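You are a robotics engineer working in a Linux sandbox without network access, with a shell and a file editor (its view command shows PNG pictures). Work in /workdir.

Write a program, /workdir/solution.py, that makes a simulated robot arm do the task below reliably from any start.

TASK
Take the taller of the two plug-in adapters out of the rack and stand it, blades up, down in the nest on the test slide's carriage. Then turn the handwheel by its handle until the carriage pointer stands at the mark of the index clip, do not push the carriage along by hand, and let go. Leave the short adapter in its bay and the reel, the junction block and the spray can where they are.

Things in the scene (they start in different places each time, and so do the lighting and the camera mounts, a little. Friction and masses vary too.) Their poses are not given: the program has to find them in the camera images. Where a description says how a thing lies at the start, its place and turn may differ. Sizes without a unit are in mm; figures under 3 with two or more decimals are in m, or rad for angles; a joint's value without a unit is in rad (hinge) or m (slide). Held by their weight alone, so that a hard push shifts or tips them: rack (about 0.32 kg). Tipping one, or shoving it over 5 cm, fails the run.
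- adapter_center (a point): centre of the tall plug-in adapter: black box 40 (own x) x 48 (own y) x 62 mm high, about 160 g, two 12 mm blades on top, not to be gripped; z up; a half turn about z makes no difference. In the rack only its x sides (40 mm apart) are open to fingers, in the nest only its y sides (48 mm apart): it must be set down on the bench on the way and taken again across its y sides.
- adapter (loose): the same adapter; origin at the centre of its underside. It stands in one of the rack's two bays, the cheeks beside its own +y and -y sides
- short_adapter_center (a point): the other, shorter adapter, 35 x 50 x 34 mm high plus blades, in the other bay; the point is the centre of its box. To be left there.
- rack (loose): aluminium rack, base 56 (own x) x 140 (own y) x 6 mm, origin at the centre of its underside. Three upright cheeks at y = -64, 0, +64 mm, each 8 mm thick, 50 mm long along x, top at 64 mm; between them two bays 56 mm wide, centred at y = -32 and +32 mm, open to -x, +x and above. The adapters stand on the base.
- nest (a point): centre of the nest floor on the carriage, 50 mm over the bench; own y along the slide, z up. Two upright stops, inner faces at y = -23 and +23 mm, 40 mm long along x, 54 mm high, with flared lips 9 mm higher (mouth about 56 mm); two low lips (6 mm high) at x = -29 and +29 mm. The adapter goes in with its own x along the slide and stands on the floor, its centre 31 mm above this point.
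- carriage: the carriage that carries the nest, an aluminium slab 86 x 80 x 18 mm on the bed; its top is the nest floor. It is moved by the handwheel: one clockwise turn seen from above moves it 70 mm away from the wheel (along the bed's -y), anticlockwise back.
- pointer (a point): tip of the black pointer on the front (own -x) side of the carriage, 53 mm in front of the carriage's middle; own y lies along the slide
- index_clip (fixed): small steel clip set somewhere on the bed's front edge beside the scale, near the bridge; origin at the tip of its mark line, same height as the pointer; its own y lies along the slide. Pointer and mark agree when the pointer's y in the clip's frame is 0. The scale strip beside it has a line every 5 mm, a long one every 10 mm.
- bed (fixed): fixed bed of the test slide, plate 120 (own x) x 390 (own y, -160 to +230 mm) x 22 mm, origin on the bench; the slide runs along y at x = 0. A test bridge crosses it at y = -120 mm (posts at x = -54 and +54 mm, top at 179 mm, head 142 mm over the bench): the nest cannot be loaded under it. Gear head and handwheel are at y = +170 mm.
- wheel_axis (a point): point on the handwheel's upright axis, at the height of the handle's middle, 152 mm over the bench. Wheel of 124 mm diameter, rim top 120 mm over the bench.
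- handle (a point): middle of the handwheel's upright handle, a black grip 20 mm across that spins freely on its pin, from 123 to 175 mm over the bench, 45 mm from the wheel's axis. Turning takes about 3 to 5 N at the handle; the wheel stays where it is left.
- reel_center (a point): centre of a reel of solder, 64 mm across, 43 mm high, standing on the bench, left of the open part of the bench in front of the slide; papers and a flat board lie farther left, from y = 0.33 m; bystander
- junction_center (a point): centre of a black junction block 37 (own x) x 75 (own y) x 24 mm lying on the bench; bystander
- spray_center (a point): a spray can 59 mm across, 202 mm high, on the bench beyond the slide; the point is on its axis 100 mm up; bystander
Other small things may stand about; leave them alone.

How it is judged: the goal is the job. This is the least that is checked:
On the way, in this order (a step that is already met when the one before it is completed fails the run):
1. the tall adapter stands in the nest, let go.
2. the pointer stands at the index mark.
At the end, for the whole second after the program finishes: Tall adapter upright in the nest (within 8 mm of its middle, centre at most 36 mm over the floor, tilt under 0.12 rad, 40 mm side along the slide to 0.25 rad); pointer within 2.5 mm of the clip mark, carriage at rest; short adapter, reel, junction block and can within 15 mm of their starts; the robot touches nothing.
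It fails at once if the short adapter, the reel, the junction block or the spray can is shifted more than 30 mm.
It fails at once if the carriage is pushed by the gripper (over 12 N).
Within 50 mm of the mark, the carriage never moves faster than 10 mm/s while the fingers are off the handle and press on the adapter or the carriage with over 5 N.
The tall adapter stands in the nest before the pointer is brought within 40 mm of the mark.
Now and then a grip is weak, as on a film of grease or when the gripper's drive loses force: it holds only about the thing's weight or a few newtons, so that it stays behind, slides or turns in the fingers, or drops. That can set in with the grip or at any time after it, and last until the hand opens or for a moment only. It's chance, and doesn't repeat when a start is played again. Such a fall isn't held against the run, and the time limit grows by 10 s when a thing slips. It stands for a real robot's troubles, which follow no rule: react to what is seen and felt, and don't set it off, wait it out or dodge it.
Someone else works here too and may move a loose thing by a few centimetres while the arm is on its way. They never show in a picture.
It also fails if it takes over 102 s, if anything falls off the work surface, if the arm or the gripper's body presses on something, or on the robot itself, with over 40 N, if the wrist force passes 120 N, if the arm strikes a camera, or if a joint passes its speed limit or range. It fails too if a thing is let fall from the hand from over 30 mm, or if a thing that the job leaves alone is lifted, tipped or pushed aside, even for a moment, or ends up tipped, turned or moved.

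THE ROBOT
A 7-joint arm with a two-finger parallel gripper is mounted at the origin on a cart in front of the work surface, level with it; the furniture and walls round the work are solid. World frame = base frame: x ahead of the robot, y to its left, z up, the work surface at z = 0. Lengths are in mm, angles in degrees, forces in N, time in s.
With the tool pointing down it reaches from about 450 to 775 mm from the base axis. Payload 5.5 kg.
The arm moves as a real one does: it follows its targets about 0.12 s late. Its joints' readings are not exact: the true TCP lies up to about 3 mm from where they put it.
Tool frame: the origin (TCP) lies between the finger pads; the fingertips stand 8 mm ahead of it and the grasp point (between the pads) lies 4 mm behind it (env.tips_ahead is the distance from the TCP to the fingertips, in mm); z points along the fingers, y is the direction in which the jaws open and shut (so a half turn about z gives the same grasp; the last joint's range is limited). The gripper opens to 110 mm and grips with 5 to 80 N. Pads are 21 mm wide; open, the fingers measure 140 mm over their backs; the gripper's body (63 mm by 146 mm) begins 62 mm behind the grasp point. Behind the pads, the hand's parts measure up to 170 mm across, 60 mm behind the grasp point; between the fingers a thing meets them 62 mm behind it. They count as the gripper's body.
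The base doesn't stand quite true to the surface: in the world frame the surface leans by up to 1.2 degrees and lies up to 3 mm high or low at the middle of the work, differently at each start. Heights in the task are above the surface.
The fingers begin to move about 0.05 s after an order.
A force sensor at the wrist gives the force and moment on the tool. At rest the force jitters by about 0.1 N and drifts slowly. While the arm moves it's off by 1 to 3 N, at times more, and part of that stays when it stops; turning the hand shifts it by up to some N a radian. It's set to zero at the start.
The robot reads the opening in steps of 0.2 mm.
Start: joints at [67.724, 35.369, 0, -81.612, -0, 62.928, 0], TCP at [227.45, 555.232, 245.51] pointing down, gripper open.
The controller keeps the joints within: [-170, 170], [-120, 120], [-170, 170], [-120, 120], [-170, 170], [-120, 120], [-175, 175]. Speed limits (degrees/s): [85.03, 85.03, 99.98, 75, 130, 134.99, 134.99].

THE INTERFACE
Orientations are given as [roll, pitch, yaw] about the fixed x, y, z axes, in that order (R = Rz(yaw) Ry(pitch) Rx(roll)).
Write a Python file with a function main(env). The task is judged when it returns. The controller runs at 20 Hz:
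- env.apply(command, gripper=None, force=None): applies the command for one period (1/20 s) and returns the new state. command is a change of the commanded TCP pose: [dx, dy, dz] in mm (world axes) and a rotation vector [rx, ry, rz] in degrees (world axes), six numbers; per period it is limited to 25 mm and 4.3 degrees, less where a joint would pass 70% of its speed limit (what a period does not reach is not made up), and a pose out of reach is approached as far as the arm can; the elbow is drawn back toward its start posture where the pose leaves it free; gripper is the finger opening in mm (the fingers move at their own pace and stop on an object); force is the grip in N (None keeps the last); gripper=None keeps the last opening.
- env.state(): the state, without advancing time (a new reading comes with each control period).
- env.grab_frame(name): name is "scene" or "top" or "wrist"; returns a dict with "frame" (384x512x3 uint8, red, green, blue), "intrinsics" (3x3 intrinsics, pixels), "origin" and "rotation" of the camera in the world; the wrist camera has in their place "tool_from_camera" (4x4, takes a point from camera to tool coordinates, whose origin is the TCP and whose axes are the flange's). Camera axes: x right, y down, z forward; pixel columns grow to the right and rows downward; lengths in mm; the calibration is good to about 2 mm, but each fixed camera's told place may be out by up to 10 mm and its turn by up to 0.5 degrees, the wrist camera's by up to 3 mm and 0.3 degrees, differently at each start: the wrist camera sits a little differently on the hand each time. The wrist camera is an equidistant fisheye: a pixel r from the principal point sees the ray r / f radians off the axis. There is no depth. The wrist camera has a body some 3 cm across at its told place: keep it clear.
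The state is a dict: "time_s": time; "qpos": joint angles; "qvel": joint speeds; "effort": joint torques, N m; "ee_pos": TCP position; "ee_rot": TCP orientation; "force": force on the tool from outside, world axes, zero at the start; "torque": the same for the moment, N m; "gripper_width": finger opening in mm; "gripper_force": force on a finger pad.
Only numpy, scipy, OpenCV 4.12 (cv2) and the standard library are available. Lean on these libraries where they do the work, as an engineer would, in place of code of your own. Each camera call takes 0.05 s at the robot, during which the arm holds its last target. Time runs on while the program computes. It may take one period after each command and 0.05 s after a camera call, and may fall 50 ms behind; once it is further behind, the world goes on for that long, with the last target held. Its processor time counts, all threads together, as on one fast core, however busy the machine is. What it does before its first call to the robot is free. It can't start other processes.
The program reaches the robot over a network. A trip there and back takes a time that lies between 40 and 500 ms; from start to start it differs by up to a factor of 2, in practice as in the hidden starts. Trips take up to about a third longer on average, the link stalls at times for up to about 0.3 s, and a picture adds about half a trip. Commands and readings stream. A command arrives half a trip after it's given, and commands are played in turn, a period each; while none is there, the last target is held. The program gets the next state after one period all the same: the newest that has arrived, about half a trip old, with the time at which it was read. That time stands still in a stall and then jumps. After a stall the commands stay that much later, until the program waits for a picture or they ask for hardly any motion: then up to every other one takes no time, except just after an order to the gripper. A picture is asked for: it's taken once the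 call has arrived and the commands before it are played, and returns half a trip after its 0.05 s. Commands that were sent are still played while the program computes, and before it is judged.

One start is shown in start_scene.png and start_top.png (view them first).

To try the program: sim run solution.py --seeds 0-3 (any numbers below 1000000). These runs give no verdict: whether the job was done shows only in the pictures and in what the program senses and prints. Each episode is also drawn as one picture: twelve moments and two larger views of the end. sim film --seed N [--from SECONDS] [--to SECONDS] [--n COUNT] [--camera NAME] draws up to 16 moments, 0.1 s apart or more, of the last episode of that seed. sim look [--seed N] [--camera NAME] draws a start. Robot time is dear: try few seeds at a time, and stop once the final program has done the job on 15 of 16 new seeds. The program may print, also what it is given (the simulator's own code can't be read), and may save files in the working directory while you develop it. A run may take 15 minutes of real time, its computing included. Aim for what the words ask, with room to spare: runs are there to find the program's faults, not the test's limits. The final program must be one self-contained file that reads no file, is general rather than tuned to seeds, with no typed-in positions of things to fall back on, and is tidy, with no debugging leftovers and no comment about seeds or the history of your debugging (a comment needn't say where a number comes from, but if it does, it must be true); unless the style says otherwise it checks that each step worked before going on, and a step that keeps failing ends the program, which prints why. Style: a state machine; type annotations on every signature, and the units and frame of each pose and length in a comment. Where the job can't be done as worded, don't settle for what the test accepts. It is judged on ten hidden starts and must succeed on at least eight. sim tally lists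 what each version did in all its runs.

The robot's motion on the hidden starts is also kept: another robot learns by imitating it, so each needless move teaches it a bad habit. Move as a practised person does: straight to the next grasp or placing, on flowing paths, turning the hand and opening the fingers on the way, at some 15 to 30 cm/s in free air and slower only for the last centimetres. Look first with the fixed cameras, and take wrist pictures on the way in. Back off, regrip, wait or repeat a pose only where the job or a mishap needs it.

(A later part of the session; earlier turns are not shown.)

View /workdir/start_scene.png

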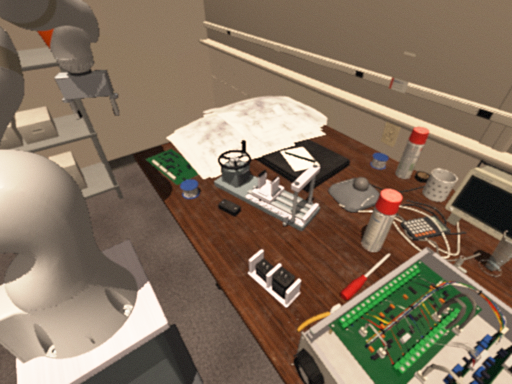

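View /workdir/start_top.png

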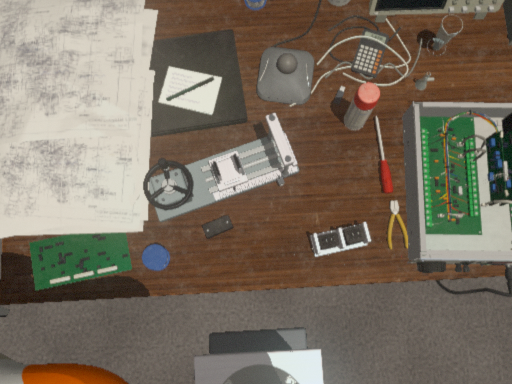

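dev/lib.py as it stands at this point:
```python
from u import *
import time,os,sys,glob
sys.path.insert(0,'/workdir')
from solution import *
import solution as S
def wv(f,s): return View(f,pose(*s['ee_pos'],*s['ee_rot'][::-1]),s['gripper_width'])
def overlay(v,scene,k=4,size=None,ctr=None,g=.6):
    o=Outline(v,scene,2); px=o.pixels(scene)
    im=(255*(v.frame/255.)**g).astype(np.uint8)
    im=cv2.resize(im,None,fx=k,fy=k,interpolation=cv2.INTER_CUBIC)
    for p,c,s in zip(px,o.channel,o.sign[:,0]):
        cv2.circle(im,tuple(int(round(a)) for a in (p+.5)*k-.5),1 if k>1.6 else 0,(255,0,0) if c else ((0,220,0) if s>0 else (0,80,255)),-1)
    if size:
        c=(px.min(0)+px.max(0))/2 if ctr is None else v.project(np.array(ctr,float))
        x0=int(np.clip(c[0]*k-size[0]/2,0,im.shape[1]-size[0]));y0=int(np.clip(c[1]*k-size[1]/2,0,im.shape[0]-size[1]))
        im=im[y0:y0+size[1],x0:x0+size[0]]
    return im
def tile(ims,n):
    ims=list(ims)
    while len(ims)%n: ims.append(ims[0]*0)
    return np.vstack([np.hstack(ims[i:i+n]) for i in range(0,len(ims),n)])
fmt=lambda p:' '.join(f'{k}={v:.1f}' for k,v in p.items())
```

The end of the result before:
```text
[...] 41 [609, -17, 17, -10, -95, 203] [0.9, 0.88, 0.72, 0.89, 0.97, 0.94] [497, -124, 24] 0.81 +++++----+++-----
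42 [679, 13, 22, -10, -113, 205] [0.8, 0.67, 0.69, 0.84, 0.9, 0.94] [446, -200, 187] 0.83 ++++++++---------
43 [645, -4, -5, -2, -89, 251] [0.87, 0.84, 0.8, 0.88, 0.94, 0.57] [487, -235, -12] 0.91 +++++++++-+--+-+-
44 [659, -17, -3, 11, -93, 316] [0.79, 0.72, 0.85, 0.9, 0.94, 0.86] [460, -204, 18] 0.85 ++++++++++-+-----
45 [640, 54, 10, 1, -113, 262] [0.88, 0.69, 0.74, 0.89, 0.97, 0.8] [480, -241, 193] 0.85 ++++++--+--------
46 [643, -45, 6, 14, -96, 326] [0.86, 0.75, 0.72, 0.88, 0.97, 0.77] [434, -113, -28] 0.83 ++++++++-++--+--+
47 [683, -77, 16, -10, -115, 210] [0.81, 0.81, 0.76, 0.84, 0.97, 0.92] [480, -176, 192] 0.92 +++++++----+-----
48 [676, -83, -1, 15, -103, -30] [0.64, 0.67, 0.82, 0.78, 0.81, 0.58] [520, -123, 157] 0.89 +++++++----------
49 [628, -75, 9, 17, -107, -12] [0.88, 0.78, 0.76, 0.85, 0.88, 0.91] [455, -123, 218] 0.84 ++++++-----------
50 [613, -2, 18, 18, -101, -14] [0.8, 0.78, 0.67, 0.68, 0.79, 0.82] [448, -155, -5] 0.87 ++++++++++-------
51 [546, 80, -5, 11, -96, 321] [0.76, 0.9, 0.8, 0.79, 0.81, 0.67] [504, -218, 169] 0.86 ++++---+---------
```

```bash
cd /workdir; cat > dev/tail.py <<'E'


# ---- development wrapper
import pickle as _pk
_main = main
_LOG = dict(steps=[], shots=[], fits=[], notes=[])
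_refine = refine
def refine(view, model, guess, spread, reaches=(5, 3, 2)):
    f = _refine(view, model, guess, spread, reaches)
    if view.fisheye or len(_LOG['shots']) > 1:
        names = {id(v): k for k, v in globals().items() if isinstance(v, Body)}
        _LOG['fits'].append((len(_LOG['shots']) - 1, f.params, [(names.get(id(b)), T) for b, T in model(f.params)], [round(f.support(b), 2) for b in range(f.body.max() + 1)] if len(f.body) else []))
    return f
class _Env:
    def __init__(s, e): s.e = e; s.job = None; s.fh = None
    def state(s): return s.e.state()
    def apply(s, c, g=None, f=None):
        st = s.e.apply(c, g, f); _LOG['steps'].append((st, s.job.arm.at.copy(), g)); return st
    def grab_frame(s, n):
        f = s.e.grab_frame(n); _LOG['shots'].append((n, f, s.e.state()))
        if s.fh is None:
            s.fh = 'data/r%d.pkl' % int(f['origin'][0] * 1000); print(s.fh)
        return f
def main(env):
    e = _Env(env); job = e.job = Job(e)
    #HOOK
    try:
        try:
            job.run(); print('done', job.arm.state['time_s'])
            _LOG['end'] = len(_LOG['steps'])
            if TRUTH:
                a = job.arm; g = job.on_slide(-135, job.slide['clip'] - 40, 135); a.opening = 80
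                a.move(job.way(a.at, g)); a.settle(); v = a.look(); _LOG['slide'] = job.slide
        except Stuck as r:
            print('stopped', r)
    finally:
        _pk.dump(_LOG, open(e.fh, 'wb'))
E
cat > dev/run.sh <<'E'
#!/bin/bash
cd /workdir; (cat solution.py; echo "TRUTH=${2:-1}"; cat dev/tail.py) > dev/wrapped.py
[ -n "$3" ] && sed -i "/#HOOK/r $3" dev/wrapped.py
sim run dev/wrapped.py --seeds $1
E
chmod +x dev/run.sh
cat > dev/show.py <<'E'
from lib import *
L=pickle.load(open('/workdir/'+sys.argv[1],'rb'));ims=[]
for i,(n,f,s) in enumerate(L['shots']):
    v=wv(f,s) if n=='wrist' else View(f)
    fs=[x for x in L['fits'] if x[0]==i]
    if fs:
        x=fs[-1];print(i,n,round(s['time_s'],1),fmt(x[1]),x[3]);ims.append(overlay(v,[(getattr(S,b),T) for b,T in x[2]],1.5))
    else: ims.append(cv2.resize(f['frame'],None,fx=1.5,fy=1.5))
save('/workdir/a.png',tile(ims[1:],2 if len(ims)<8 else 3))
E
cat > dev/trace.py <<'E'
from lib import *
L=pickle.load(open('/workdir/'+sys.argv[1],'rb'));a,b=float(sys.argv[2]),float(sys.argv[3]);k=int(sys.argv[4]) if len(sys.argv)>4 else 1
np.set_printoptions(precision=1)
for s,at,g in L['steps'][::k]:
    if a<=s['time_s']<=b: print('%.2f'%s['time_s'],at,s['ee_pos'],s['force'],g,round(s['gripper_width'],1),round(s['gripper_force'],1))
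E
dev/run.sh 0
```

```text
seed 0: ran (27.97 s, 0.47 s of it while the program computed)
  peaks (forces smoothed over 0.04 s; joint_speed as a share of its limit): {'wrist_N': 41.08, 'joint_speed': 0.55}
  printed:
      0.0 s  SURVEY
    data/r286039.pkl
      0.0 s  TAKE_FROM_RACK
      5.9 s  SET_DOWN
     10.5 s  TAKE_FROM_BENCH
     11.5 s  LOAD_NEST
     15.9 s  READ_SLIDE
     17.2 s  CRANK
     23.2 s  CHECK_MARK
    done 23.2167
seed 0 drawn, picture: /workdir/pics/film_16_0.png
1 run
```

```bash
cd /workdir/dev; python3 show.py data/r286039.pkl; python3 trace.py data/r286039.pkl 3.6 23.5
```

View /workdir/a.png

View /workdir/pics/film_16_0.png

```text
1 wrist 4.5 x=462.6 y=-264.7 z=1.9 yaw=-10.4 lean_x=1.1 lean_y=0.1 tall_x=0.8 tall_y=-1.2 tall_yaw=1.1 short_x=-2.4 short_y=-0.1 [0.96, 0.92, 0.96]
2 wrist 10.8 x=423.4 y=-118.6 z=4.1 yaw=-94.9 lean_x=0.0 lean_y=0.0 [0.95]
3 wrist 13.8 x=603.3 y=80.0 z=1.4 yaw=-5.5 lean_x=1.2 lean_y=0.2 carriage=1.1 clip=-93.5 wheel=265.1 held_x=-0.5 held_y=2.0 held_z=-42.5 held_pitch=-0.7 [0.97, 0.86, 0.0, 0.86, 0.0, 0.76, 0.7]
4 wrist 17.2 x=601.1 y=80.0 z=5.4 yaw=-5.6 lean_x=1.4 lean_y=0.1 carriage=1.3 clip=-97.0 wheel=266.9 held_x=-0.5 held_y=2.0 held_z=-42.5 held_pitch=-0.7 seat_x=1.6 seat_y=0.1 seat_z=0.8 [0.91, 0.71, 0.64, 0.9, 0.78, 0.56, 0.9]
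3.62 [ 453.2 -183.2  133.4 -102.3    0. ] [ 450.5 -115.2  144.3] [-1.   0.  -0.9] 80.0 80.1 0.0
3.67 [ 453.8 -196.8  131.2 -102.1    0. ] [ 451.2 -128.9  142.1] [-1.   0.1 -0.3] 80.0 80.1 0.0
3.73 [ 454.4 -210.5  129.1 -101.9    0. ] [ 451.9 -144.8  139.6] [-1.7  0.1  0.2] 80.0 80.1 0.0
3.77 [ 455.  -224.2  126.9 -101.7    0. ] [ 452.5 -158.5  137.4] [-0.5 -0.3  0.5] 80.0 80.1 0.0
3.82 [ 455.6 -237.8  124.7 -101.5    0. ] [ 453.  -169.9  135.6] [ 0.4  0.3 -0.1] 80.0 80.1 0.0
3.87 [ 456.1 -250.5  122.6 -101.4    0. ] [ 453.6 -183.6  133.4] [-0.1  0.5 -0.5] 80.0 80.1 0.0
3.92 [ 456.6 -261.5  120.9 -101.2    0. ] [ 454.2 -197.2  131.2] [-0.4  0.4 -1.1] 80.0 80.1 0.0
3.98 [ 457.  -270.8  119.4 -101.1    0. ] [ 454.9 -213.2  128.7] [-1.   0.  -0.1] 80.0 80.1 0.0
4.00 [ 457.4 -278.4  118.2 -101.     0. ] [ 455.2 -220.   127.6] [-1.7  0.6 -0.4] 80.0 80.1 0.0
4.05 [ 457.6 -284.3  117.2 -100.9    0. ] [ 455.8 -233.4  125.4] [-0.5 -0.7  0. ] 80.0 80.1 0.0
4.12 [ 457.8 -288.6  116.5 -100.8    0. ] [ 456.5 -251.8  122.5] [-0.7 -2.3 -0.5] 80.0 80.1 0.0
4.17 [ 457.9 -291.   116.1 -100.8    0. ] [ 456.8 -262.3  120.8] [-0.8 -2.1 -0.1] 80.0 80.1 0.0
4.22 [ 458.  -292.   116.  -100.8    0. ] [ 457.1 -269.9  119.6] [-0.4 -2.1  0.4] 80.0 80.1 0.0
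4.68 [ 458.  -292.   116.  -100.8    0. ] [ 457.9 -292.   116. ] [-1.1  0.1  0.3] 80.0 80.1 0.0
4.73 [ 457.9 -292.2  115.1 -100.7    0. ] [ 457.9 -292.   116. ] [-0.8  0.1 -0. ] 80.0 80.1 0.0
4.78 [ 457.9 -292.8  112.8 -100.6    0. ] [ 457.9 -292.   116. ] [-1.   0.1  0.1] 80.0 80.1 0.0
4.83 [ 457.8 -293.9  108.9 -100.3    0. ] [ 458. -292.  116.] [-1.   0.3 -0. ] 80.0 80.1 0.0
4.87 [ 457.7 -295.4  103.3 -100.     0. ] [ 458.  -292.   115.9] [-0.9  0.2  0.5] 80.0 80.1 0.0
4.91 [ 457.6 -297.1   96.2  -99.6    0. ] [ 458.  -292.   115.6] [-0.5  0.4  0.8] 80.0 80.1 0.0
4.98 [ 457.5 -298.1   87.8  -99.3    0. ] [ 458.  -292.7  113.5] [-0.4  0.5  1.4] 80.0 80.1 0.0
5.04 [ 457.5 -298.4   80.5  -99.3    0. ] [ 458.  -293.7  109.8] [-1.1  0.1  1.3] 80.0 80.1 0.0
5.08 [ 457.5 -298.4   74.9  -99.3    0. ] [ 457.9 -294.8  105.8] [-0.8  0.3  0.6] 80.0 80.1 0.0
5.14 [ 457.5 -298.4   71.   -99.3    0. ] [ 457.8 -296.3   99.1] [-2.1 -0.5 -0.2] 80.0 80.1 0.0
5.19 [ 457.5 -298.4   67.6  -99.3    0. ] [ 457.7 -297.4   92.3] [-1.2 -1.4  0. ] 80.0 80.1 0.0
5.24 [ 457.5 -298.4   64.2  -99.3    0. ] [ 457.6 -298.    85.3] [-0.7 -1.  -0.5] 80.0 80.1 0.0
5.28 [ 457.5 -298.4   60.8  -99.3    0. ] [ 457.5 -298.2   80.1] [-0.6 -0.4 -1.5] 80.0 80.1 0.0
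5.34 [ 457.5 -298.4   57.4  -99.3    0. ] [ 457.4 -298.3   74.3] [-1.   0.1 -0.5] 80.0 80.1 0.0
5.39 [ 457.5 -298.4   54.   -99.3    0. ] [ 457.4 -298.3   70.2] [-1.3  0.6 -0.7] 80.0 80.1 0.0
5.44 [ 457.5 -298.4   50.6  -99.3    0. ] [ 457.4 -298.4   66.5] [-1.3  0.1  0.2] 80.0 80.1 0.0
5.49 [ 457.5 -298.4   48.2  -99.3    0. ] [ 457.4 -298.4   63. ] [-0.9 -0.2  0.4] 80.0 80.1 0.0
5.53 [ 457.5 -298.4   47.3  -99.3    0. ] [ 457.5 -298.4   60.1] [-0.8 -0.1  0.1] 0.0 80.1 0.0
5.58 [ 457.5 -298.4   47.3  -99.3    0. ] [ 457.5 -298.4   57.2] [-1.1  0.2  0.2] 0.0 80.1 0.0
5.64 [ 457.5 -298.4   47.3  -99.3    0. ] [ 457.4 -298.4   52.9] [-1.4  0.2 -0.5] 0.0 80.1 0.0
5.69 [ 457.5 -298.4   47.3  -99.3    0. ] [ 457.4 -298.3   50.2] [-0.9  0.1 -0.4] 0.0 80.1 0.0
5.74 [ 457.5 -298.4   47.3  -99.3    0. ] [ 457.4 -298.3   48.5] [-0.6  0.  -0.4] 0.0 77.0 0.0
5.78 [ 457.5 -298.4   47.3  -99.3    0. ] [ 457.4 -298.3   47.9] [-0.9 -0.1 -0.3] 0.0 65.8 0.0
5.82 [ 457.5 -298.4   47.3  -99.3    0. ] [ 457.4 -298.3   47.6] [-0.8  0.3 -0.1] 0.0 54.0 0.0
5.87 [ 457.5 -298.4   47.3  -99.3    0. ] [ 457.4 -298.4   47.4] [ 0.2 -0.4  1.8] 0.0 39.9 20.0
5.93 [ 457.5 -298.4   47.3  -99.3    0. ] [ 457.4 -298.4   47.4] [-2.1  1.3  5.2] 0.0 39.9 20.0
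5.97 [ 457.5 -298.4   47.3  -99.3    0. ] [ 457.5 -298.4   47.4] [-2.4  1.1  5.8] 0.0 39.9 20.0
6.03 [ 457.5 -298.4   48.2  -99.3    0. ] [ 457.4 -298.4   47.4] [-2.3  1.1  5.7] 0.0 39.9 20.0
6.09 [ 457.5 -298.4   50.7  -99.3    0. ] [ 457.5 -298.4   47.4] [-2.3  1.   5.9] 0.0 39.9 20.0
6.13 [ 457.5 -298.4   55.   -99.3    0. ] [ 457.5 -298.4   47.4] [-2.5  1.1  5.9] 0.0 39.9 20.0
6.19 [ 457.5 -298.4   61.1  -99.3    0. ] [ 457.4 -298.4   47.4] [-0.8  0.2 -2.4] 0.0 39.9 20.0
6.24 [ 457.5 -298.4   68.   -99.3    0. ] [ 457.4 -298.3   47.9] [-1.3  0.5 -3. ] 0.0 39.9 20.0
6.29 [ 457.5 -298.4   76.3  -99.3    0. ] [ 457.3 -298.3   49.5] [-1.4 -0.2 -3.1] 0.0 39.9 20.0
6.33 [ 457.5 -298.4   86.2  -99.3    0. ] [ 457.3 -298.3   51.4] [-1.5 -0.1 -3. ] 0.0 39.9 20.0
6.38 [ 457.5 -298.4   96.6  -99.3    0. ] [ 457.3 -298.3   56.4] [-1.2  0.1 -3.7] 0.0 39.9 20.0
6.43 [ 457.5 -298.4  105.4  -99.3    0. ] [ 457.3 -298.3   62.2] [-1.5  0.1 -3.6] 0.0 39.9 20.0
6.48 [ 457.4 -298.3  112.3  -99.3    0. ] [ 457.3 -298.3   69.2] [-1.7 -0.1 -3.6] 0.0 39.9 20.0
6.54 [ 457.2 -297.3  117.1  -99.8    0. ] [ 457.4 -298.3   79.2] [-1.7 -0.5 -3. ] 0.0 39.9 20.0
6.59 [ 456.7 -295.   120.1 -100.9    0. ] [ 457.5 -298.3   88.6] [-1.3 -0.2 -2.4] 0.0 39.9 20.0
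6.64 [ 456.  -291.4  121.2 -102.6    0. ] [ 457.6 -298.4   97.8] [-0.6 -0.2 -0.6] 0.0 39.9 20.0
6.68 [ 454.8 -286.2  121.1 -105.1    0. ] [ 457.6 -298.4  104.5] [ 0.3 -0.5  0.2] 0.0 39.9 20.0
6.73 [ 453.4 -279.8  121.  -108.1    0. ] [ 457.5 -297.9  111.1] [-0.9 -1.2  0.3] 0.0 39.9 20.0
6.78 [ 451.8 -272.4  120.9 -111.6    0. ] [ 457.1 -296.6  115.8] [-1.2 -1.3 -0.2] 0.0 39.9 20.0
6.84 [ 450.2 -264.9  120.8 -115.2    0. ] [ 456.5 -293.6  119. ] [-0.1 -1.6  0.1] 0.0 39.9 20.0
6.89 [ 448.6 -257.4  120.7 -118.8    0. ] [ 455.6 -289.5  120.3] [-0.3 -1.7  0. ] 0.0 39.9 20.0
6.93 [ 447.  -249.8  120.5 -122.4    0. ] [ 454.6 -285.1  120.6] [-0.3 -1.  -0.8] 0.0 39.9 20.0
6.98 [ 445.3 -242.3  120.4 -125.9    0. ] [ 453.2 -278.8  120.8] [ 0.  -0.6 -1.3] 0.0 39.9 20.0
6.99 [ 443.7 -234.8  120.3 -129.5    0. ] [ 453.  -277.6  120.8] [ 0.3 -0.8 -1.3] 0.0 39.9 20.0
7.04 [ 442.1 -227.3  120.2 -133.1    0. ] [ 451.5 -270.5  120.7] [ 0.  -0.6 -1.2] 0.0 39.9 20.0
7.10 [ 440.5 -219.8  120.1 -136.6    0. ] [ 449.6 -261.9  120.6] [ 0.6  0.3 -1.1] 0.0 39.9 20.0
7.18 [ 438.8 -212.3  120.  -140.2    0. ] [ 447.  -249.4  120.5] [ 0.2  0.4 -1.2] 0.0 39.9 20.0
7.22 [ 437.2 -204.8  119.9 -143.8    0. ] [ 445.6 -243.2  120.4] [ 1.  -0.  -1.9] 0.0 39.9 20.0
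7.28 [ 435.6 -197.3  119.8 -147.4    0. ] [ 443.7 -234.4  120.2] [ 1.3 -0.5 -2.2] 0.0 39.9 20.0
7.33 [ 434.  -189.8  119.7 -150.9    0. ] [ 442.1 -226.9  120.1] [ 1.8 -0.9 -2. ] 0.0 39.9 20.0
7.38 [ 432.3 -182.3  119.5 -154.5    0. ] [ 440.5 -219.4  120. ] [ 1.5 -0.5 -1.5] 0.0 39.9 20.0
7.43 [ 430.7 -174.7  119.4 -158.1    0. ] [ 438.8 -211.9  119.9] [ 1.5 -0.1 -1.9] 0.0 39.9 20.0
7.49 [ 429.2 -167.6  119.3 -161.5    0. ] [ 436.9 -203.1  119.8] [ 1.8 -0.5 -1. ] 0.0 39.9 20.0
7.54 [ 427.8 -161.3  117.4 -164.5    0. ] [ 435.3 -195.6  119.7] [ 2.5 -0.3 -2.2] 0.0 39.9 20.0
7.59 [ 426.6 -155.6  113.  -167.2    0. ] [ 433.7 -188.1  119.6] [ 2.4 -1.4 -2.2] 0.0 39.9 20.0
7.62 [ 425.2 -149.5  106.6 -170.1    0. ] [ 432.6 -183.1  119.5] [ 1.9 -1.3 -2.9] 0.0 39.9 20.0
7.67 [ 423.7 -142.4   99.3 -173.5    0. ] [ 431.  -175.8  119.3] [ 1.6 -1.2 -1.4] 0.0 39.9 20.0
7.74 [ 422.2 -135.2   91.8 -176.9    0. ] [ 429.1 -166.6  117.9] [ 2.3 -0.9 -0. ] 0.0 39.9 20.0
7.79 [ 420.8 -129.    85.4 -179.8    0. ] [ 427.8 -160.3  115. ] [ 3.  -1.6  0.3] 0.0 39.9 20.0
7.84 [ 419.7 -123.9   80.  -182.3    0. ] [ 426.6 -154.1  110.3] [ 3.6 -2.6 -0.1] 0.0 39.9 20.0
7.87 [ 418.8 -119.9   75.5 -184.2    0. ] [ 425.8 -150.9  107.3] [ 3.3 -2.7 -0.1] 0.0 39.9 20.0
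7.92 [ 418.4 -117.7   71.4 -185.2    0. ] [ 424.4 -144.1  100.8] [ 2.8 -0.8 -0.6] 0.0 39.9 20.0
7.99 [ 418.2 -116.7   68.  -185.7    0. ] [ 422.2 -134.1   90.7] [ 1.7 -3.  -2.8] 0.0 39.9 20.0
8.04 [ 418.  -116.2   64.6 -185.9    0. ] [ 420.8 -128.3   84.8] [ 2.7 -1.9 -3.1] 0.0 39.9 20.0
8.06 [ 418.  -116.    61.1 -186.     0. ] [ 420.4 -126.6   83. ] [ 3.1 -1.7 -3.3] 0.0 39.9 20.0
8.11 [ 418.  -116.    57.7 -186.     0. ] [ 419.4 -122.4   78. ] [ 2.9 -2.1 -2. ] 0.0 39.9 20.0
8.18 [ 418.  -116.    54.2 -186.     0. ] [ 418.6 -118.4   71.7] [ 3.  -2.2 -2.2] 0.0 39.9 20.0
8.23 [ 418.  -116.    50.7 -186.     0. ] [ 418.3 -117.2   68. ] [ 3.3 -2.9 -1.4] 0.0 39.9 20.0
8.27 [ 418.  -116.    47.6 -186.     0. ] [ 418.2 -116.7   65.7] [ 3.4 -2.8 -2. ] 0.0 39.9 20.0
8.32 [ 418. -116.   46. -186.    0.] [ 418.1 -116.2   61.6] [ 3.3 -4.4 -1.5] 0.0 39.9 20.0
8.38 [ 418.  -116.    45.4 -186.     0. ] [ 418.  -116.1   57.5] [ 2.9 -3.5 -1.5] 0.0 39.9 20.0
8.43 [ 418.  -116.    44.8 -186.     0. ] [ 418.  -116.    54.1] [ 2.9 -4.  -1.9] 0.0 39.9 20.0
8.49 [ 418.  -116.    44.2 -186.     0. ] [ 417.9 -116.    50.3] [-1.3 -4.1 15.1] 0.0 39.9 20.0
8.53 [ 418.  -116.    43.6 -186.     0. ] [ 417.9 -116.    48.4] [-0.2 -3.6 15.8] 0.0 39.9 20.0
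8.57 [ 418.  -116.    44.4 -186.     0. ] [ 418.  -116.2   47.4] [-3.8 -8.1 39.2] 0.0 39.9 20.1
8.62 [ 418. -116.   47. -186.    0.] [ 418.2 -116.2   46.4] [-2.6 -5.4 39. ] 0.0 39.9 20.0
8.69 [ 418.  -116.    49.5 -186.     0. ] [ 418.3 -116.2   45.3] [-1.7 -4.5 39.4] 0.0 39.9 20.0
8.74 [ 418.  -116.    50.3 -186.     0. ] [ 418.4 -116.2   44.8] [-1.  -4.7 39.1] 80.0 39.9 20.0
8.79 [ 418.  -116.    50.3 -186.     0. ] [ 418.4 -116.2   45. ] [ 5.6 -3.8  0.5] 80.0 39.9 19.9
8.82 [ 418.  -116.    50.3 -186.     0. ] [ 418.2 -116.1   45.3] [ 3.1 -3.3 -3.6] 80.0 39.9 19.9
8.87 [ 418.  -116.    50.3 -186.     0. ] [ 418.  -116.    46.8] [ 2.8 -3.4 -2.4] 80.0 39.9 19.9
8.93 [ 418.  -116.    50.3 -186.     0. ] [ 418.  -116.    48.9] [ 2.4 -3.7  0.6] 80.0 40.4 0.0
8.98 [ 418.  -116.    50.3 -186.     0. ] [ 418.  -116.    49.7] [ 3.1 -3.8  0.8] 80.0 51.5 0.0
9.04 [ 418.  -116.    50.3 -186.     0. ] [ 418.  -116.    50.1] [ 3.2 -3.7  0.3] 80.0 69.9 0.0
9.07 [ 418.  -116.    50.3 -185.5    0. ] [ 418.1 -116.    50.2] [ 3.2 -3.8  0.1] 80.0 75.0 0.0
9.14 [ 418.  -116.    50.3 -184.3    0. ] [ 418.  -116.    50.3] [ 3.2 -3.5  0.1] 80.0 78.6 0.0
9.18 [ 418.  -116.    50.3 -182.3    0. ] [ 418.  -116.    50.3] [ 3.  -3.8 -0. ] 80.0 79.4 0.0
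9.23 [ 418.  -116.    50.3 -179.4    0. ] [ 418.  -116.    50.3] [ 3.1 -3.7 -0.2] 80.0 79.9 0.0
9.29 [ 418.  -116.    50.3 -175.9    0. ] [ 418.  -116.    50.3] [ 3.5 -3.7 -0.3] 80.0 79.9 0.0
9.34 [ 418.  -116.    50.3 -172.4    0. ] [ 418.  -116.    50.3] [ 3.6 -3.3 -0.1] 80.0 80.1 0.0
9.38 [ 418.  -116.    50.3 -169.     0. ] [ 418.  -116.    50.3] [ 3.4 -3.4  0. ] 80.0 80.1 0.0
9.43 [ 418.  -116.    50.3 -165.5    0. ] [ 418.  -116.    50.3] [ 3.3 -3.1  0.6] 80.0 80.1 0.0
9.45 [ 418.  -116.    50.3 -162.     0. ] [ 418.  -116.    50.3] [ 3.4 -3.1  0.3] 80.0 80.1 0.0
9.53 [ 418.  -116.    50.3 -158.5    0. ] [ 417.9 -116.    50.3] [ 3.6 -2.9 -0.4] 80.0 80.1 0.0
9.59 [ 418.  -116.    50.3 -155.     0. ] [ 417.9 -116.    50.3] [ 4.  -2.8  0.4] 80.0 80.1 0.0
9.62 [ 418.  -116.    50.3 -151.5    0. ] [ 417.9 -116.    50.3] [ 4.  -2.4  0.4] 80.0 80.1 0.0
9.68 [ 418.  -116.    50.3 -148.     0. ] [ 417.9 -116.    50.3] [ 3.3 -2.9  0.5] 80.0 80.1 0.0
9.74 [ 418.  -116.    50.3 -144.5    0. ] [ 417.9 -116.    50.3] [ 2.6 -2.  -0.1] 80.0 80.1 0.0
9.79 [ 418.  -116.    50.3 -141.     0. ] [ 417.9 -116.    50.3] [ 2.3 -1.4 -0. ] 80.0 80.1 0.0
9.81 [ 418.  -116.    50.3 -137.5    0. ] [ 417.9 -116.    50.3] [ 2.5 -1.9  0. ] 80.0 80.1 0.0
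9.85 [ 418.  -116.    50.3 -134.     0. ] [ 417.9 -116.    50.3] [ 2.5 -1.4  0.4] 80.0 80.1 0.0
9.93 [ 418.  -116.    50.3 -130.5    0. ] [ 417.9 -116.    50.3] [ 1.6 -0.7 -0.6] 80.0 80.1 0.0
9.97 [ 418.  -116.    50.3 -127.     0. ] [ 417.9 -116.    50.2] [ 1.1 -0.6 -0.3] 80.0 80.1 0.0
10.03 [ 418.  -116.    50.3 -123.5    0. ] [ 417.9 -116.    50.2] [ 2.2  0.3 -0.9] 80.0 80.1 0.0
10.09 [ 418.  -116.    50.3 -120.     0. ] [ 417.9 -116.    50.2] [ 2.  -0.6  0.2] 80.0 80.1 0.0
10.14 [ 418.  -116.    50.3 -116.5    0. ] [ 417.9 -116.    50.2] [ 1.6  0.1 -0.7] 80.0 80.1 0.0
10.18 [ 418.  -116.    50.3 -113.1    0. ] [ 417.9 -116.    50.2] [ 1.1  0.2 -0.2] 80.0 80.1 0.0
10.23 [ 418.  -116.    50.2 -109.6    0. ] [ 417.9 -116.    50.2] [0.2 0.4 0.1] 80.0 80.1 0.0
10.27 [ 418.  -116.    50.2 -106.1    0. ] [ 417.9 -116.    50.2] [ 0.3 -0.3 -0.6] 80.0 80.1 0.0
10.31 [ 418.  -116.    50.2 -102.6    0. ] [ 417.9 -116.    50.2] [ 0.6 -0.7 -0.1] 80.0 80.1 0.0
10.35 [ 418.  -116.    50.2  -99.7    0. ] [ 417.9 -116.    50.2] [ 0.5 -0.8 -0.5] 80.0 80.1 0.0
10.43 [ 418.  -116.    50.2  -97.7    0. ] [ 417.9 -116.    50.2] [0.4 0.2 0. ] 80.0 80.1 0.0
10.48 [ 418.  -116.    50.2  -96.5    0. ] [ 417.9 -116.    50.2] [0.3 0.  0.1] 80.0 80.1 0.0
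10.52 [ 418.  -116.    50.2  -96.     0. ] [ 417.9 -116.    50.2] [-0.3 -0.1  0. ] 80.0 80.1 0.0
10.90 [ 418.  -116.    50.2  -96.     0. ] [ 418.  -116.    50.2] [-1.1  0.3  0.2] 80.0 80.1 0.0
10.96 [ 418.6 -116.3   49.6  -95.9    0. ] [ 418.  -116.    50.2] [-1.2  0.2 -0.1] 80.0 80.1 0.0
10.99 [ 419.8 -116.9   48.2  -95.6    0. ] [ 418.  -116.    50.2] [-1.4  0.4 -0.1] 80.0 80.1 0.0
11.03 [ 421.7 -117.8   46.1  -95.3    0. ] [ 418.  -116.    50.2] [-1.4  0.2  0.2] 80.0 80.1 0.0
11.10 [ 422.9 -118.4   44.8  -95.     0. ] [ 418.3 -116.1   50. ] [-1.7 -0.   0.4] 80.0 80.1 0.0
11.15 [ 423.4 -118.6   44.1  -94.9    0. ] [ 418.8 -116.4   49.3] [-1.4  0.2 -0.5] 0.0 80.1 0.0
11.21 [ 423.4 -118.6   44.1  -94.9    0. ] [ 419.6 -116.8   48.5] [-2.1  0.8  0.2] 0.0 80.1 0.0
11.24 [ 423.4 -118.6   44.1  -94.9    0. ] [ 420.3 -117.1   47.7] [-1.6  0.6 -0.1] 0.0 80.1 0.0
11.29 [ 423.4 -118.6   44.1  -94.9    0. ] [ 421.5 -117.7   46.4] [-1.5 -0.2 -0.4] 0.0 80.1 0.0
11.36 [ 423.4 -118.6   44.1  -94.9    0. ] [ 422.7 -118.2   45. ] [-1.1 -0.  -0.5] 0.0 78.4 0.0
11.39 [ 423.4 -118.6   44.1  -94.9    0. ] [ 423.  -118.4   44.6] [-1.1 -0.1 -0.2] 0.0 70.9 0.0
11.46 [ 423.4 -118.6   44.1  -94.9    0. ] [ 423.2 -118.5   44.3] [-5.2  0.5  0.4] 0.0 47.9 8.2
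11.51 [ 423.4 -118.6   44.1  -94.9    0. ] [ 423.4 -118.5   44.2] [-3.1  1.8  8.1] 0.0 47.9 20.0
11.56 [ 423.4 -118.6   44.1  -94.9    0. ] [ 423.4 -118.6   44.2] [-3.4  1.6  8.8] 0.0 47.9 20.0
11.60 [ 423.4 -118.6   45.1  -94.9    0. ] [ 423.4 -118.6   44.2] [-3.5  1.7  8.7] 0.0 47.9 20.0
11.63 [ 423.4 -118.6   47.6  -94.9    0. ] [ 423.4 -118.6   44.2] [-3.6  1.6  9. ] 0.0 47.9 20.0
11.68 [ 423.4 -118.6   51.9  -94.9    0. ] [ 423.4 -118.6   44.2] [-3.4  1.9  9. ] 0.0 47.9 20.0
11.73 [ 423.6 -118.4   57.9  -94.9    0. ] [ 423.4 -118.6   44.2] [-3.   1.5  6.5] 0.0 47.9 20.0
11.80 [ 424.4 -117.2   64.7  -94.9    0. ] [ 423.4 -118.6   44.7] [-1.2  0.3 -2.8] 0.0 47.9 20.0
< truncated lines 155-202 >
...0. ] [600.6  78.7 164.8] [-0.3  0.5 -1.8] 0.0 47.9 20.0
14.62 [601.6  78.8 147.  -95.5   0. ] [601.   78.7 162.7] [-0.9 -0.1 -1.9] 0.0 47.9 20.0
14.68 [601.6  78.8 143.5 -95.5   0. ] [601.4  78.7 159.3] [-1.   0.3 -1.9] 0.0 47.9 20.0
14.74 [601.6  78.8 139.7 -95.5   0. ] [601.5  78.8 154.8] [-1.3 -0.1 -2. ] 0.0 47.9 20.0
14.78 [601.6  78.8 134.7 -95.5   0. ] [601.6  78.8 151.9] [-1.2  0.3 -1.3] 0.0 47.9 20.0
14.83 [601.6  78.8 129.5 -95.5   0. ] [601.6  78.8 148.5] [-1.8  0.2 -2.1] 0.0 47.9 20.0
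14.88 [601.6  78.8 124.4 -95.5   0. ] [601.6  78.8 145. ] [-1.6 -0.4 -2. ] 0.0 47.9 20.0
14.94 [601.6  78.8 119.2 -95.5   0. ] [601.6  78.8 140.4] [-1.7 -0.3 -1.2] 0.0 47.9 20.0
14.99 [601.6  78.8 114.  -95.5   0. ] [601.7  78.8 135.8] [-1.5  0.1 -1.5] 0.0 47.9 20.0
15.04 [601.6  78.8 109.3 -95.5   0. ] [601.7  78.8 130.8] [-1.9  0.  -1.8] 0.0 47.9 20.0
15.09 [601.6  78.8 105.7 -95.5   0. ] [601.6  78.8 125.8] [-1.8  0.7 -1.5] 0.0 47.9 20.0
15.12 [601.6  78.8 102.3 -95.5   0. ] [601.6  78.8 123.2] [-1.3  0.4 -1.6] 0.0 47.9 20.0
15.17 [601.6  78.8  98.9 -95.5   0. ] [601.6  78.8 118.1] [-1.8  0.8 -1.9] 0.0 47.9 20.0
15.24 [601.6  78.8  96.7 -95.5   0. ] [601.5  78.8 111.1] [-0.8  0.6 -3.3] 0.0 47.9 20.0
15.29 [601.6  78.8  95.7 -95.5   0. ] [601.5  78.8 107.3] [-1.4  0.6 -2.3] 0.0 47.9 20.0
15.34 [601.6  78.8  95.1 -95.5   0. ] [601.6  78.7 103.8] [-1.6  0.1 -2.5] 0.0 47.9 20.0
15.37 [601.6  78.8  94.5 -95.5   0. ] [601.5  78.8 102.2] [-1.1 -0.  -2.6] 0.0 47.9 20.0
15.41 [601.6  78.8  93.9 -95.5   0. ] [601.5  78.8  99.7] [-1.2 -0.2 -2.2] 0.0 47.9 20.0
15.49 [601.6  78.8  93.3 -95.5   0. ] [601.5  78.7  96.6] [-8.  -1.9 31. ] 0.0 47.9 20.0
15.52 [601.6  78.8  92.7 -95.5   0. ] [601.7  78.7  96.5] [-9.9 -1.7 39.8] 0.0 47.9 20.0
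15.58 [601.6  78.8  93.6 -95.5   0. ] [602.1  78.8  96.1] [-9.7 -1.4 40.3] 0.0 47.9 20.0
15.62 [601.6  78.8  95.7 -95.5   0. ] [602.1  78.8  95.6] [-9.7 -0.7 40. ] 0.0 47.9 20.0
15.68 [601.6  78.8  96.6 -95.5   0. ] [602.1  78.8  95. ] [-9.6 -0.8 40.3] 80.0 47.9 20.0
15.73 [601.6  78.8  96.6 -95.5   0. ] [602.1  78.9  94.6] [-8.7 -0.3 38.6] 80.0 47.9 20.0
15.78 [601.6  78.8  96.6 -95.5   0. ] [602.1  78.9  94.7] [-4.4  0.4 17.7] 80.0 47.9 20.0
15.83 [601.6  78.8  96.6 -95.5   0. ] [601.8  78.8  95.1] [-1.4  0.4 -2.2] 80.0 47.9 20.0
15.88 [601.6  78.8  96.6 -95.5   0. ] [601.6  78.8  95.7] [-1.3  0.1  0.4] 80.0 49.6 0.0
15.93 [601.6  78.8  96.6 -95.5   0. ] [601.7  78.8  96.2] [-1.1  0.4  0. ] 80.0 62.2 0.0
15.99 [601.6  78.8  96.6 -95.5   0. ] [601.7  78.8  96.5] [-1.4  0.3  0.2] 80.0 75.5 0.0
16.02 [601.6  78.8  97.5 -95.5   0. ] [601.7  78.8  96.5] [-1.1  0.1  0.2] 80.0 77.9 0.0
16.07 [601.6  78.8  99.7 -95.5   0. ] [601.6  78.8  96.6] [-1.3  0.3  0.1] 80.0 79.1 0.0
16.12 [601.6  78.8 103.7 -95.5   0. ] [601.6  78.8  96.6] [-1.2  0.3 -0. ] 80.0 79.6 0.0
16.16 [601.6  78.8 109.2 -95.5   0. ] [601.6  78.8  96.6] [-1.2  0.5 -0.4] 80.0 79.9 0.0
16.24 [601.6  78.8 116.2 -95.5   0. ] [601.6  78.8  97.6] [-1.1  0.  -0.9] 80.0 79.9 0.0
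16.29 [601.6  78.8 124.8 -95.5   0. ] [601.5  78.7  99.5] [-1.1 -0.3 -1.3] 80.0 80.1 0.0
16.34 [601.6  78.9 134.1 -95.5   0. ] [601.5  78.7 102.7] [-0.9 -0.3 -1.5] 80.0 80.1 0.0
16.38 [601.   80.7 142.3 -95.5   0. ] [601.5  78.7 106.6] [-1.9 -0.3 -1.4] 80.0 80.1 0.0
16.40 [599.6  84.6 149.8 -95.5   0. ] [601.5  78.7 108.4] [-1.9 -0.4 -0.1] 80.0 80.1 0.0
16.47 [597.7  90.3 157.7 -95.5   0. ] [601.5  78.7 116.7] [-1.8  0.  -1.2] 80.0 80.1 0.0
16.49 [595.5  96.7 166.7 -95.5   0. ] [601.5  78.8 120.5] [-1.3  0.2 -1.2] 80.0 80.1 0.0
16.54 [593.5 102.5 174.8 -95.5   0. ] [601.5  79.  128.7] [-1.5 -0.4 -0.2] 80.0 80.1 0.0
16.62 [591.8 107.5 181.7 -95.5   0. ] [601.3  80.3 138.6] [-0.8 -1.4 -0.3] 80.0 80.1 0.0
16.68 [590.4 111.5 187.3 -95.5   0. ] [600.1  83.3 146.3] [-1.6 -1.4 -1.1] 80.0 80.1 0.0
16.73 [589.3 114.6 191.7 -95.5   0. ] [598.5  87.7 153.4] [-0.8 -0.2 -0.7] 80.0 80.1 0.0
16.79 [588.6 116.9 194.8 -95.5   0. ] [596.4  94.1 162.8] [-1.2  0.  -0.2] 80.0 80.1 0.0
16.83 [588.1 118.2 196.6 -95.5   0. ] [594.9  98.8 169.5] [-1.1  0.8  0.6] 80.0 80.1 0.0
16.89 [587.9 118.7 197.3 -95.5   0. ] [592.9 104.8 177.9] [-0.5  0.5  1.1] 80.0 80.1 0.0
17.28 [587.9 118.7 197.3 -95.5   0. ] [588.  118.6 197.2] [-1.2  0.3  0. ] 56.0 80.1 0.0
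17.32 [588.2 119.6 197.4 -95.5   0. ] [588.  118.6 197.3] [-1.3  0.1 -0.4] 56.0 80.1 0.0
17.38 [588.9 122.  197.7 -95.5   0. ] [587.9 118.7 197.3] [-1.1 -0.  -0.1] 56.0 80.1 0.0
17.44 [590.  126.  198.3 -95.5   0. ] [588.  118.7 197.3] [-1.4 -0.4 -0.4] 56.0 79.4 0.0
17.49 [591.6 131.8 199.1 -95.6   0. ] [588.1 119.1 197.4] [-1.4 -0.9 -0.4] 56.0 68.5 0.0
17.54 [593.7 139.1 200.1 -95.6   0. ] [588.4 120.2 197.5] [-1.6 -1.1 -0.5] 56.0 60.3 0.0
17.59 [596.2 148.1 201.3 -95.6   0. ] [589.1 122.5 197.8] [-1.7 -0.4 -0.6] 56.0 57.6 0.0
17.64 [599.2 158.8 202.7 -95.6   0. ] [590.1 126.  198.3] [-1.2 -1.1 -0.6] 56.0 56.6 0.0
17.69 [602.3 169.9 204.2 -95.6   0. ] [591.5 131.1 199. ] [-2.4 -1.3 -0.3] 56.0 56.1 0.0
17.74 [605.  179.4 205.5 -95.6   0. ] [593.5 137.9 199.9] [-2.5 -1.8 -0.3] 56.0 56.1 0.0
17.78 [607.2 187.3 206.5 -95.6   0. ] [595.5 144.8 200.9] [-2.  -1.5 -0.1] 56.0 56.1 0.0
17.82 [608.9 193.4 207.1 -95.6   0. ] [597.3 151.1 201.7] [-1.4 -1.5 -0.1] 56.0 55.9 0.0
17.89 [610.  197.5 206.1 -95.6   0. ] [601.6 166.3 203.8] [-0.5  2.2  0.1] 56.0 55.9 0.0
17.93 [610.8 200.1 203.1 -95.6   0. ] [603.7 174.3 204.8] [-1.1  1.9  0.9] 56.0 55.9 0.0
17.96 [611.  201.  198.1 -95.6   0. ] [604.9 178.7 205.4] [-1.5  2.7  1.1] 56.0 55.9 0.0
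18.04 [611.  201.  191.1 -95.6   0. ] [608.1 190.5 206.3] [-1.   1.8  1.4] 56.0 55.9 0.0
18.09 [611.  201.  185.3 -95.6   0. ] [609.5 195.3 205.4] [-1.4  1.5  2. ] 56.0 55.9 0.0
18.12 [611.  201.  181.1 -95.6   0. ] [610.  197.  204.3] [-0.6  1.9  1.5] 56.0 55.9 0.0
18.17 [611.  201.  177.6 -95.6   0. ] [610.6 199.3 200.8] [-1.   1.3  1.5] 56.0 55.9 0.0
18.24 [611.  201.  174.1 -95.6   0. ] [611.  200.6 192.8] [-1.9 -0.2 -0.8] 56.0 55.9 0.0
18.28 [611.  201.  170.7 -95.6   0. ] [611.  200.8 188.3] [-0.6  0.2 -0.8] 56.0 55.9 0.0
18.33 [611.  201.  167.2 -95.6   0. ] [610.9 200.9 183.5] [-1.  -0.1 -0.2] 56.0 55.9 0.0
18.38 [611.  201.  163.8 -95.6   0. ] [611.  200.9 180.2] [-1.   0.6  0.4] 56.0 55.9 0.0
18.38 [611.  201.  161.3 -95.6   0. ] [611.  200.9 180.2] [-1.   0.6  0.4] 56.0 55.9 0.0
18.47 [611.  201.  160.3 -95.6   0. ] [611.  201.  173.5] [-1.1  0.2 -0.5] 0.0 55.9 0.0
18.52 [611.  201.  160.3 -95.6   0. ] [611. 201. 170.] [-1.6  0.1 -0. ] 0.0 55.9 0.0
18.59 [611.  201.  160.3 -95.6   0. ] [610.9 200.9 165.7] [-1.8  0.3 -0.4] 0.0 55.9 0.0
18.63 [611.  201.  160.3 -95.6   0. ] [611.  200.9 164.2] [-1.3  0.4 -0.3] 0.0 55.9 0.0
18.69 [611.  201.  160.3 -95.6   0. ] [611.  200.9 162.2] [-1.4  0.3 -0.7] 0.0 55.9 0.0
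18.74 [611.  201.  160.3 -95.6   0. ] [610.9 200.9 161.1] [-1.4  0.  -0.3] 0.0 49.1 0.0
18.78 [611.  201.  160.3 -95.6   0. ] [611.  200.9 160.7] [-1.3  0.4 -0.1] 0.0 36.1 0.0
18.84 [611.  201.  160.3 -95.6   0. ] [610.9 201.  160.5] [3.2 0.2 3.9] 0.0 19.6 20.0
18.88 [611.  201.  160.3 -95.6   0. ] [611.1 200.9 160.5] [-1.8 -0.5  3.1] 0.0 19.6 20.0
18.93 [611.  201.  160.3 -95.6   0. ] [611.1 200.9 160.5] [-1.8 -0.6  3.1] 0.0 19.6 20.0
18.98 [609.7 201.2 160.4 -95.6   0. ] [611.1 200.9 160.5] [-1.7 -0.6  3.3] 0.0 19.6 20.0
19.02 [607.5 201.6 160.4 -95.6   0. ] [611.1 200.9 160.5] [-1.8 -0.8  3.4] 0.0 19.6 20.0
19.07 [603.4 202.8 160.4 -95.6   0. ] [611.1 200.9 160.5] [-1.9 -0.6  3.4] 0.0 19.6 20.0
19.12 [597.9 205.1 160.5 -95.6   0. ] [611.1 200.9 160.5] [-1.7 -0.5  3.5] 0.0 19.6 20.0
19.18 [592.3 208.4 160.5 -95.6   0. ] [610.9 201.  160.5] [ 2.5 -1.3  2.3] 0.0 19.6 20.0
19.23 [587.2 212.4 160.7 -95.6   0. ] [610.  201.1 160.5] [ 3.  -1.2  1.4] 0.0 19.6 20.0
19.29 [582.8 217.2 160.8 -95.6   0. ] [607.6 201.5 160.5] [ 3.2 -4.3  0.8] 0.0 19.6 20.0
19.33 [579.1 222.5 160.9 -95.6   0. ] [604.7 202.3 160.5] [ 2.1 -7.4  0.8] 0.0 19.6 20.0
19.39 [576.2 228.3 161.  -95.6   0. ] [599.2 204.3 160.5] [ -0.6 -11.7   2.3] 0.0 19.6 20.0
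19.43 [574.2 234.4 161.2 -95.6   0. ] [595.7 206.  160.5] [ -2.8 -13.7   3. ] 0.0 19.6 20.0
19.47 [573.1 240.8 161.4 -95.6   0. ] [591.4 208.7 160.5] [ -7.  -16.2   4.1] 0.0 19.6 20.0
19.54 [572.9 247.2 161.5 -95.6   0. ] [584.1 214.9 160.6] [-13.  -18.    6.6] 0.0 19.6 20.0
19.56 [573.6 253.7 161.7 -95.6   0. ] [582.7 216.5 160.6] [-14.1 -18.1   6.5] 0.0 19.6 20.0
19.61 [575.2 259.9 161.8 -95.6   0. ] [578.8 221.7 160.7] [-18.6 -16.3   7.1] 0.0 19.6 20.0
19.68 [577.8 265.9 162.  -95.6   0. ] [574.4 230.6 160.8] [-24.8 -13.    8.8] 0.0 19.6 20.0
19.73 [581.1 271.4 162.1 -95.6   0. ] [572.7 237.  160.9] [-27.9 -10.    9.5] 0.0 19.6 20.0
19.77 [585.2 276.4 162.2 -95.6   0. ] [571.9 242.5 161. ] [-28.8  -6.7   8.4] 0.0 19.6 20.0
19.83 [590.  280.8 162.3 -95.6   0. ] [572.  250.3 161.1] [-29.9  -1.9   5.6] 0.0 19.6 20.0
19.88 [595.4 284.4 162.4 -95.6   0. ] [572.9 255.9 161.2] [-29.3   1.1   3.4] 0.0 19.6 20.0
19.93 [601.2 287.2 162.5 -95.6   0. ] [574.9 262.2 161.4] [-26.8   5.2   1.5] 0.0 19.6 20.0
19.94 [607.3 289.2 162.5 -95.6   0. ] [575.7 264.3 161.4] [-26.    6.2  -0.1] 0.0 19.6 20.0
20.03 [613.7 290.2 162.5 -95.6   0. ] [582.1 274.5 161.5] [-20.2  10.2  -6.8] 0.0 19.6 20.0
20.08 [620.2 290.4 162.5 -95.6   0. ] [586.7 279.3 161.6] [-16.9  11.4  -9.6] 0.0 19.6 20.0
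20.14 [626.6 289.6 162.5 -95.6   0. ] [592.8 283.8 161.7] [-13.2  10.9 -11. ] 0.0 19.6 20.0
20.18 [632.9 287.8 162.4 -95.6   0. ] [596.6 285.9 161.8] [-11.4  11.1 -11.2] 0.0 19.6 20.0
20.23 [638.8 285.3 162.4 -95.6   0. ] [602.7 288.3 161.8] [ -9.7  10.9 -12.7] 0.0 19.6 20.0
20.26 [644.3 281.8 162.3 -95.6   0. ] [606.9 289.4 161.8] [ -7.4   9.6 -12.6] 0.0 19.6 20.0
20.32 [649.2 277.7 162.2 -95.6   0. ] [615.4 290.4 161.8] [ -5.3   7.9 -12.9] 0.0 19.6 20.0
20.38 [653.5 272.8 162.  -95.6   0. ] [621.9 290.1 161.8] [ -4.3   6.  -12. ] 0.0 19.6 20.0
20.43 [657.1 267.4 161.9 -95.6   0. ] [628.2 288.8 161.8] [ -4.4   4.7 -11.1] 0.0 19.6 20.0
20.49 [659.8 261.6 161.8 -95.6   0. ] [636.3 285.7 161.8] [-5.7  2.4 -8.5] 0.0 19.6 20.0
20.54 [661.7 255.4 161.6 -95.6   0. ] [641.8 282.5 161.8] [-5.9  1.  -5.5] 0.0 19.6 20.0
20.58 [662.7 249.  161.5 -95.6   0. ] [646.  279.2 161.7] [-6.5  0.  -4.2] 0.0 19.6 20.0
20.64 [662.7 242.5 161.3 -95.6   0. ] [651.2 273.8 161.6] [-8.6 -1.3 -2.3] 0.0 19.6 20.0
20.69 [661.9 236.1 161.1 -95.6   0. ] [654.8 268.7 161.5] [-9.9 -0.5 -0.4] 0.0 19.6 20.0
20.74 [660.1 229.9 161.  -95.6   0. ] [657.7 263.  161.4] [-13.1  -0.2   0.7] 0.0 19.6 20.0
20.79 [657.4 224.  160.9 -95.6   0. ] [659.7 257.1 161.3] [-13.2   0.7   2.9] 0.0 19.6 20.0
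20.84 [653.9 218.6 160.7 -95.6   0. ] [660.9 250.9 161.2] [-13.8   2.6   3.5] 0.0 19.6 20.0
20.88 [649.7 213.7 160.6 -95.6   0. ] [661.2 245.8 161.1] [-13.5   3.9   3.7] 0.0 19.6 20.0
20.94 [644.8 209.4 160.5 -95.6   0. ] [660.7 238.5 161. ] [-13.1   5.2   4.2] 0.0 19.6 20.0
20.99 [639.4 205.9 160.4 -95.6   0. ] [659.3 232.5 160.9] [-11.1   6.7   4.3] 0.0 19.6 20.0
21.04 [633.5 203.3 160.4 -95.6   0. ] [657.  226.7 160.8] [-9.4  7.8  3.7] 0.0 19.6 20.0
21.07 [627.3 201.4 160.3 -95.6   0. ] [655.1 223.  160.8] [-6.4  8.   3.2] 0.0 19.6 20.0
21.14 [620.9 200.5 160.3 -95.6   0. ] [650.2 216.2 160.7] [-3.8  8.4  2.7] 0.0 19.6 20.0
21.19 [614.4 200.6 160.3 -95.6   0. ] [645.8 211.8 160.7] [-1.   6.4  2.3] 0.0 19.6 20.0
21.24 [608.  201.5 160.4 -95.6   0. ] [640.7 208.  160.6] [1.3 4.8 1.3] 0.0 19.6 20.0
21.29 [601.8 203.4 160.4 -95.6   0. ] [635.2 205.  160.5] [2.2 3.4 0.3] 0.0 19.6 20.0
21.34 [595.9 206.1 160.5 -95.6   0. ] [629.3 202.8 160.5] [ 3.4 -0.2  0.5] 0.0 19.6 20.0
21.39 [590.5 209.7 160.6 -95.6   0. ] [623.1 201.4 160.5] [ 3.1 -1.9 -0.2] 0.0 19.6 20.0
21.44 [585.7 214.  160.7 -95.6   0. ] [616.7 201.  160.5] [ 2.6 -5.3  0.7] 0.0 19.6 20.0
21.49 [581.5 218.9 160.8 -95.6   0. ] [610.4 201.4 160.5] [ 1.5 -8.5  0.3] 0.0 19.6 20.0
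21.54 [578.1 224.4 161.  -95.6   0. ] [604.2 202.7 160.5] [ -0.6 -11.3   1.9] 0.0 19.6 20.0
21.59 [575.5 230.3 161.1 -95.6   0. ] [598.1 205.  160.5] [ -2.8 -13.9   2.2] 0.0 19.6 20.0
21.64 [573.7 236.5 161.3 -95.6   0. ] [592.5 208.  160.5] [ -6.  -15.4   3.7] 0.0 19.6 20.0
21.69 [572.9 243.  161.4 -95.6   0. ] [587.3 211.9 160.6] [-10.7 -17.2   5.6] 0.0 19.6 20.0
21.74 [573.  249.4 161.6 -95.6   0. ] [582.7 216.5 160.6] [-14.4 -17.4   6.6] 0.0 19.6 20.0
21.76 [574.1 255.8 161.7 -95.6   0. ] [581.3 218.2 160.6] [-15.7 -16.9   7.6] 0.0 19.6 20.0
21.84 [576.  262.  161.9 -95.6   0. ] [575.7 227.6 160.8] [-21.6 -14.3   9.6] 0.0 19.6 20.0
21.88 [578.8 267.8 162.  -95.6   0. ] [573.7 232.8 160.8] [-25.5 -12.5   9.8] 0.0 19.6 20.0
21.93 [582.4 273.2 162.1 -95.6   0. ] [572.4 238.2 160.9] [-27.4  -8.7  10.1] 0.0 19.6 20.0
21.97 [586.8 278.  162.2 -95.6   0. ] [571.8 243.7 161. ] [-29.5  -5.5   8.5] 0.0 19.6 20.0
22.02 [591.4 281.8 162.3 -95.6   0. ] [572.1 251.5 161.2] [-29.4  -0.6   5.9] 0.0 19.6 20.0
22.07 [595.  284.2 162.4 -95.6   0. ] [573.5 258.  161.3] [-27.6   2.6   3.5] 0.0 19.6 20.0
22.14 [596.9 285.2 162.4 -95.6   0. ] [576.7 266.3 161.4] [-23.9   7.6  -1.1] 0.0 19.6 20.0
22.15 [598.1 285.8 162.4 -95.6   0. ] [577.2 267.3 161.4] [-24.    8.   -2.1] 0.0 19.6 20.0
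22.15 [598.1 285.8 162.4 -95.6   0. ] [577.2 267.3 161.4] [-24.    8.   -2.1] 0.0 19.6 20.0
22.15 [598.1 285.8 162.4 -95.6   0. ] [577.2 267.3 161.4] [-24.    8.   -2.1] 80.0 19.6 20.0
22.15 [598.1 285.8 162.4 -95.6   0. ] [577.2 267.3 161.4] [-24.    8.   -2.1] 80.0 19.6 20.0
22.38 [598.1 285.8 162.4 -95.6   0. ] [594.  284.7 161.8] [-8.5  9.4 -8.9] 80.0 19.6 20.0
22.43 [598.1 285.8 162.4 -95.6   0. ] [595.2 285.4 161.8] [-8.4  8.7 -8.8] 80.0 19.6 20.0
22.48 [598.1 285.8 162.4 -95.6   0. ] [595.7 285.7 161.8] [-9.4  7.5 -9.4] 80.0 19.6 20.0
22.53 [598.1 285.8 162.4 -95.6   0. ] [596.3 286.  161.8] [ -8.5   8.  -10.1] 80.0 19.6 20.0
22.59 [598.1 285.8 162.4 -95.6   0. ] [596.9 286.2 161.8] [-3.3  1.4 -1.8] 80.0 21.3 0.1
22.64 [598.1 285.8 162.4 -95.6   0. ] [597.7 285.9 162.2] [-0.9 -0.2  0.4] 80.0 33.9 0.0
22.69 [598.1 285.8 162.4 -95.6   0. ] [598.  285.8 162.4] [-1.2  0.   0.1] 80.0 52.0 0.0
22.74 [598.1 285.8 163.3 -95.6   0. ] [598.  285.8 162.4] [-1.2  0.   0. ] 80.0 69.2 0.0
22.78 [598.1 285.8 165.5 -95.6   0. ] [598.  285.8 162.4] [-1.1  0.1 -0.3] 80.0 75.5 0.0
22.82 [598.1 285.8 169.3 -95.6   0. ] [598.1 285.8 162.4] [-1.   0.4 -0.4] 80.0 77.7 0.0
22.88 [598.1 285.8 174.6 -95.6   0. ] [598.1 285.8 162.4] [-1.2  0.1 -0.2] 80.0 79.4 0.0
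22.93 [598.1 285.8 181.5 -95.6   0. ] [598.1 285.8 162.4] [-1.2  0.3 -0.2] 80.0 79.9 0.0
22.98 [598.1 285.8 189.9 -95.6   0. ] [598.1 285.8 162.5] [-1.3  0.1 -0.6] 80.0 79.9 0.0
23.01 [598.1 285.8 198.3 -95.6   0. ] [598.  285.8 162.6] [-1.5  0.4 -0.5] 80.0 79.9 0.0
23.06 [598.1 285.8 205.2 -95.6   0. ] [598.  285.8 163.4] [-1.6 -0.1 -0.7] 80.0 80.1 0.0
23.11 [598.1 285.8 210.5 -95.6   0. ] [598.  285.8 165.2] [-1.5  0.3 -1.2] 80.0 80.1 0.0
23.17 [598.1 285.8 214.4 -95.6   0. ] [597.9 285.8 169.1] [-1.8  0.6 -1.6] 80.0 80.1 0.0
23.22 [598.1 285.8 216.5 -95.6   0. ] [597.9 285.8 174. ] [-1.4  0.3 -1.4] 80.0 80.1 0.0
```

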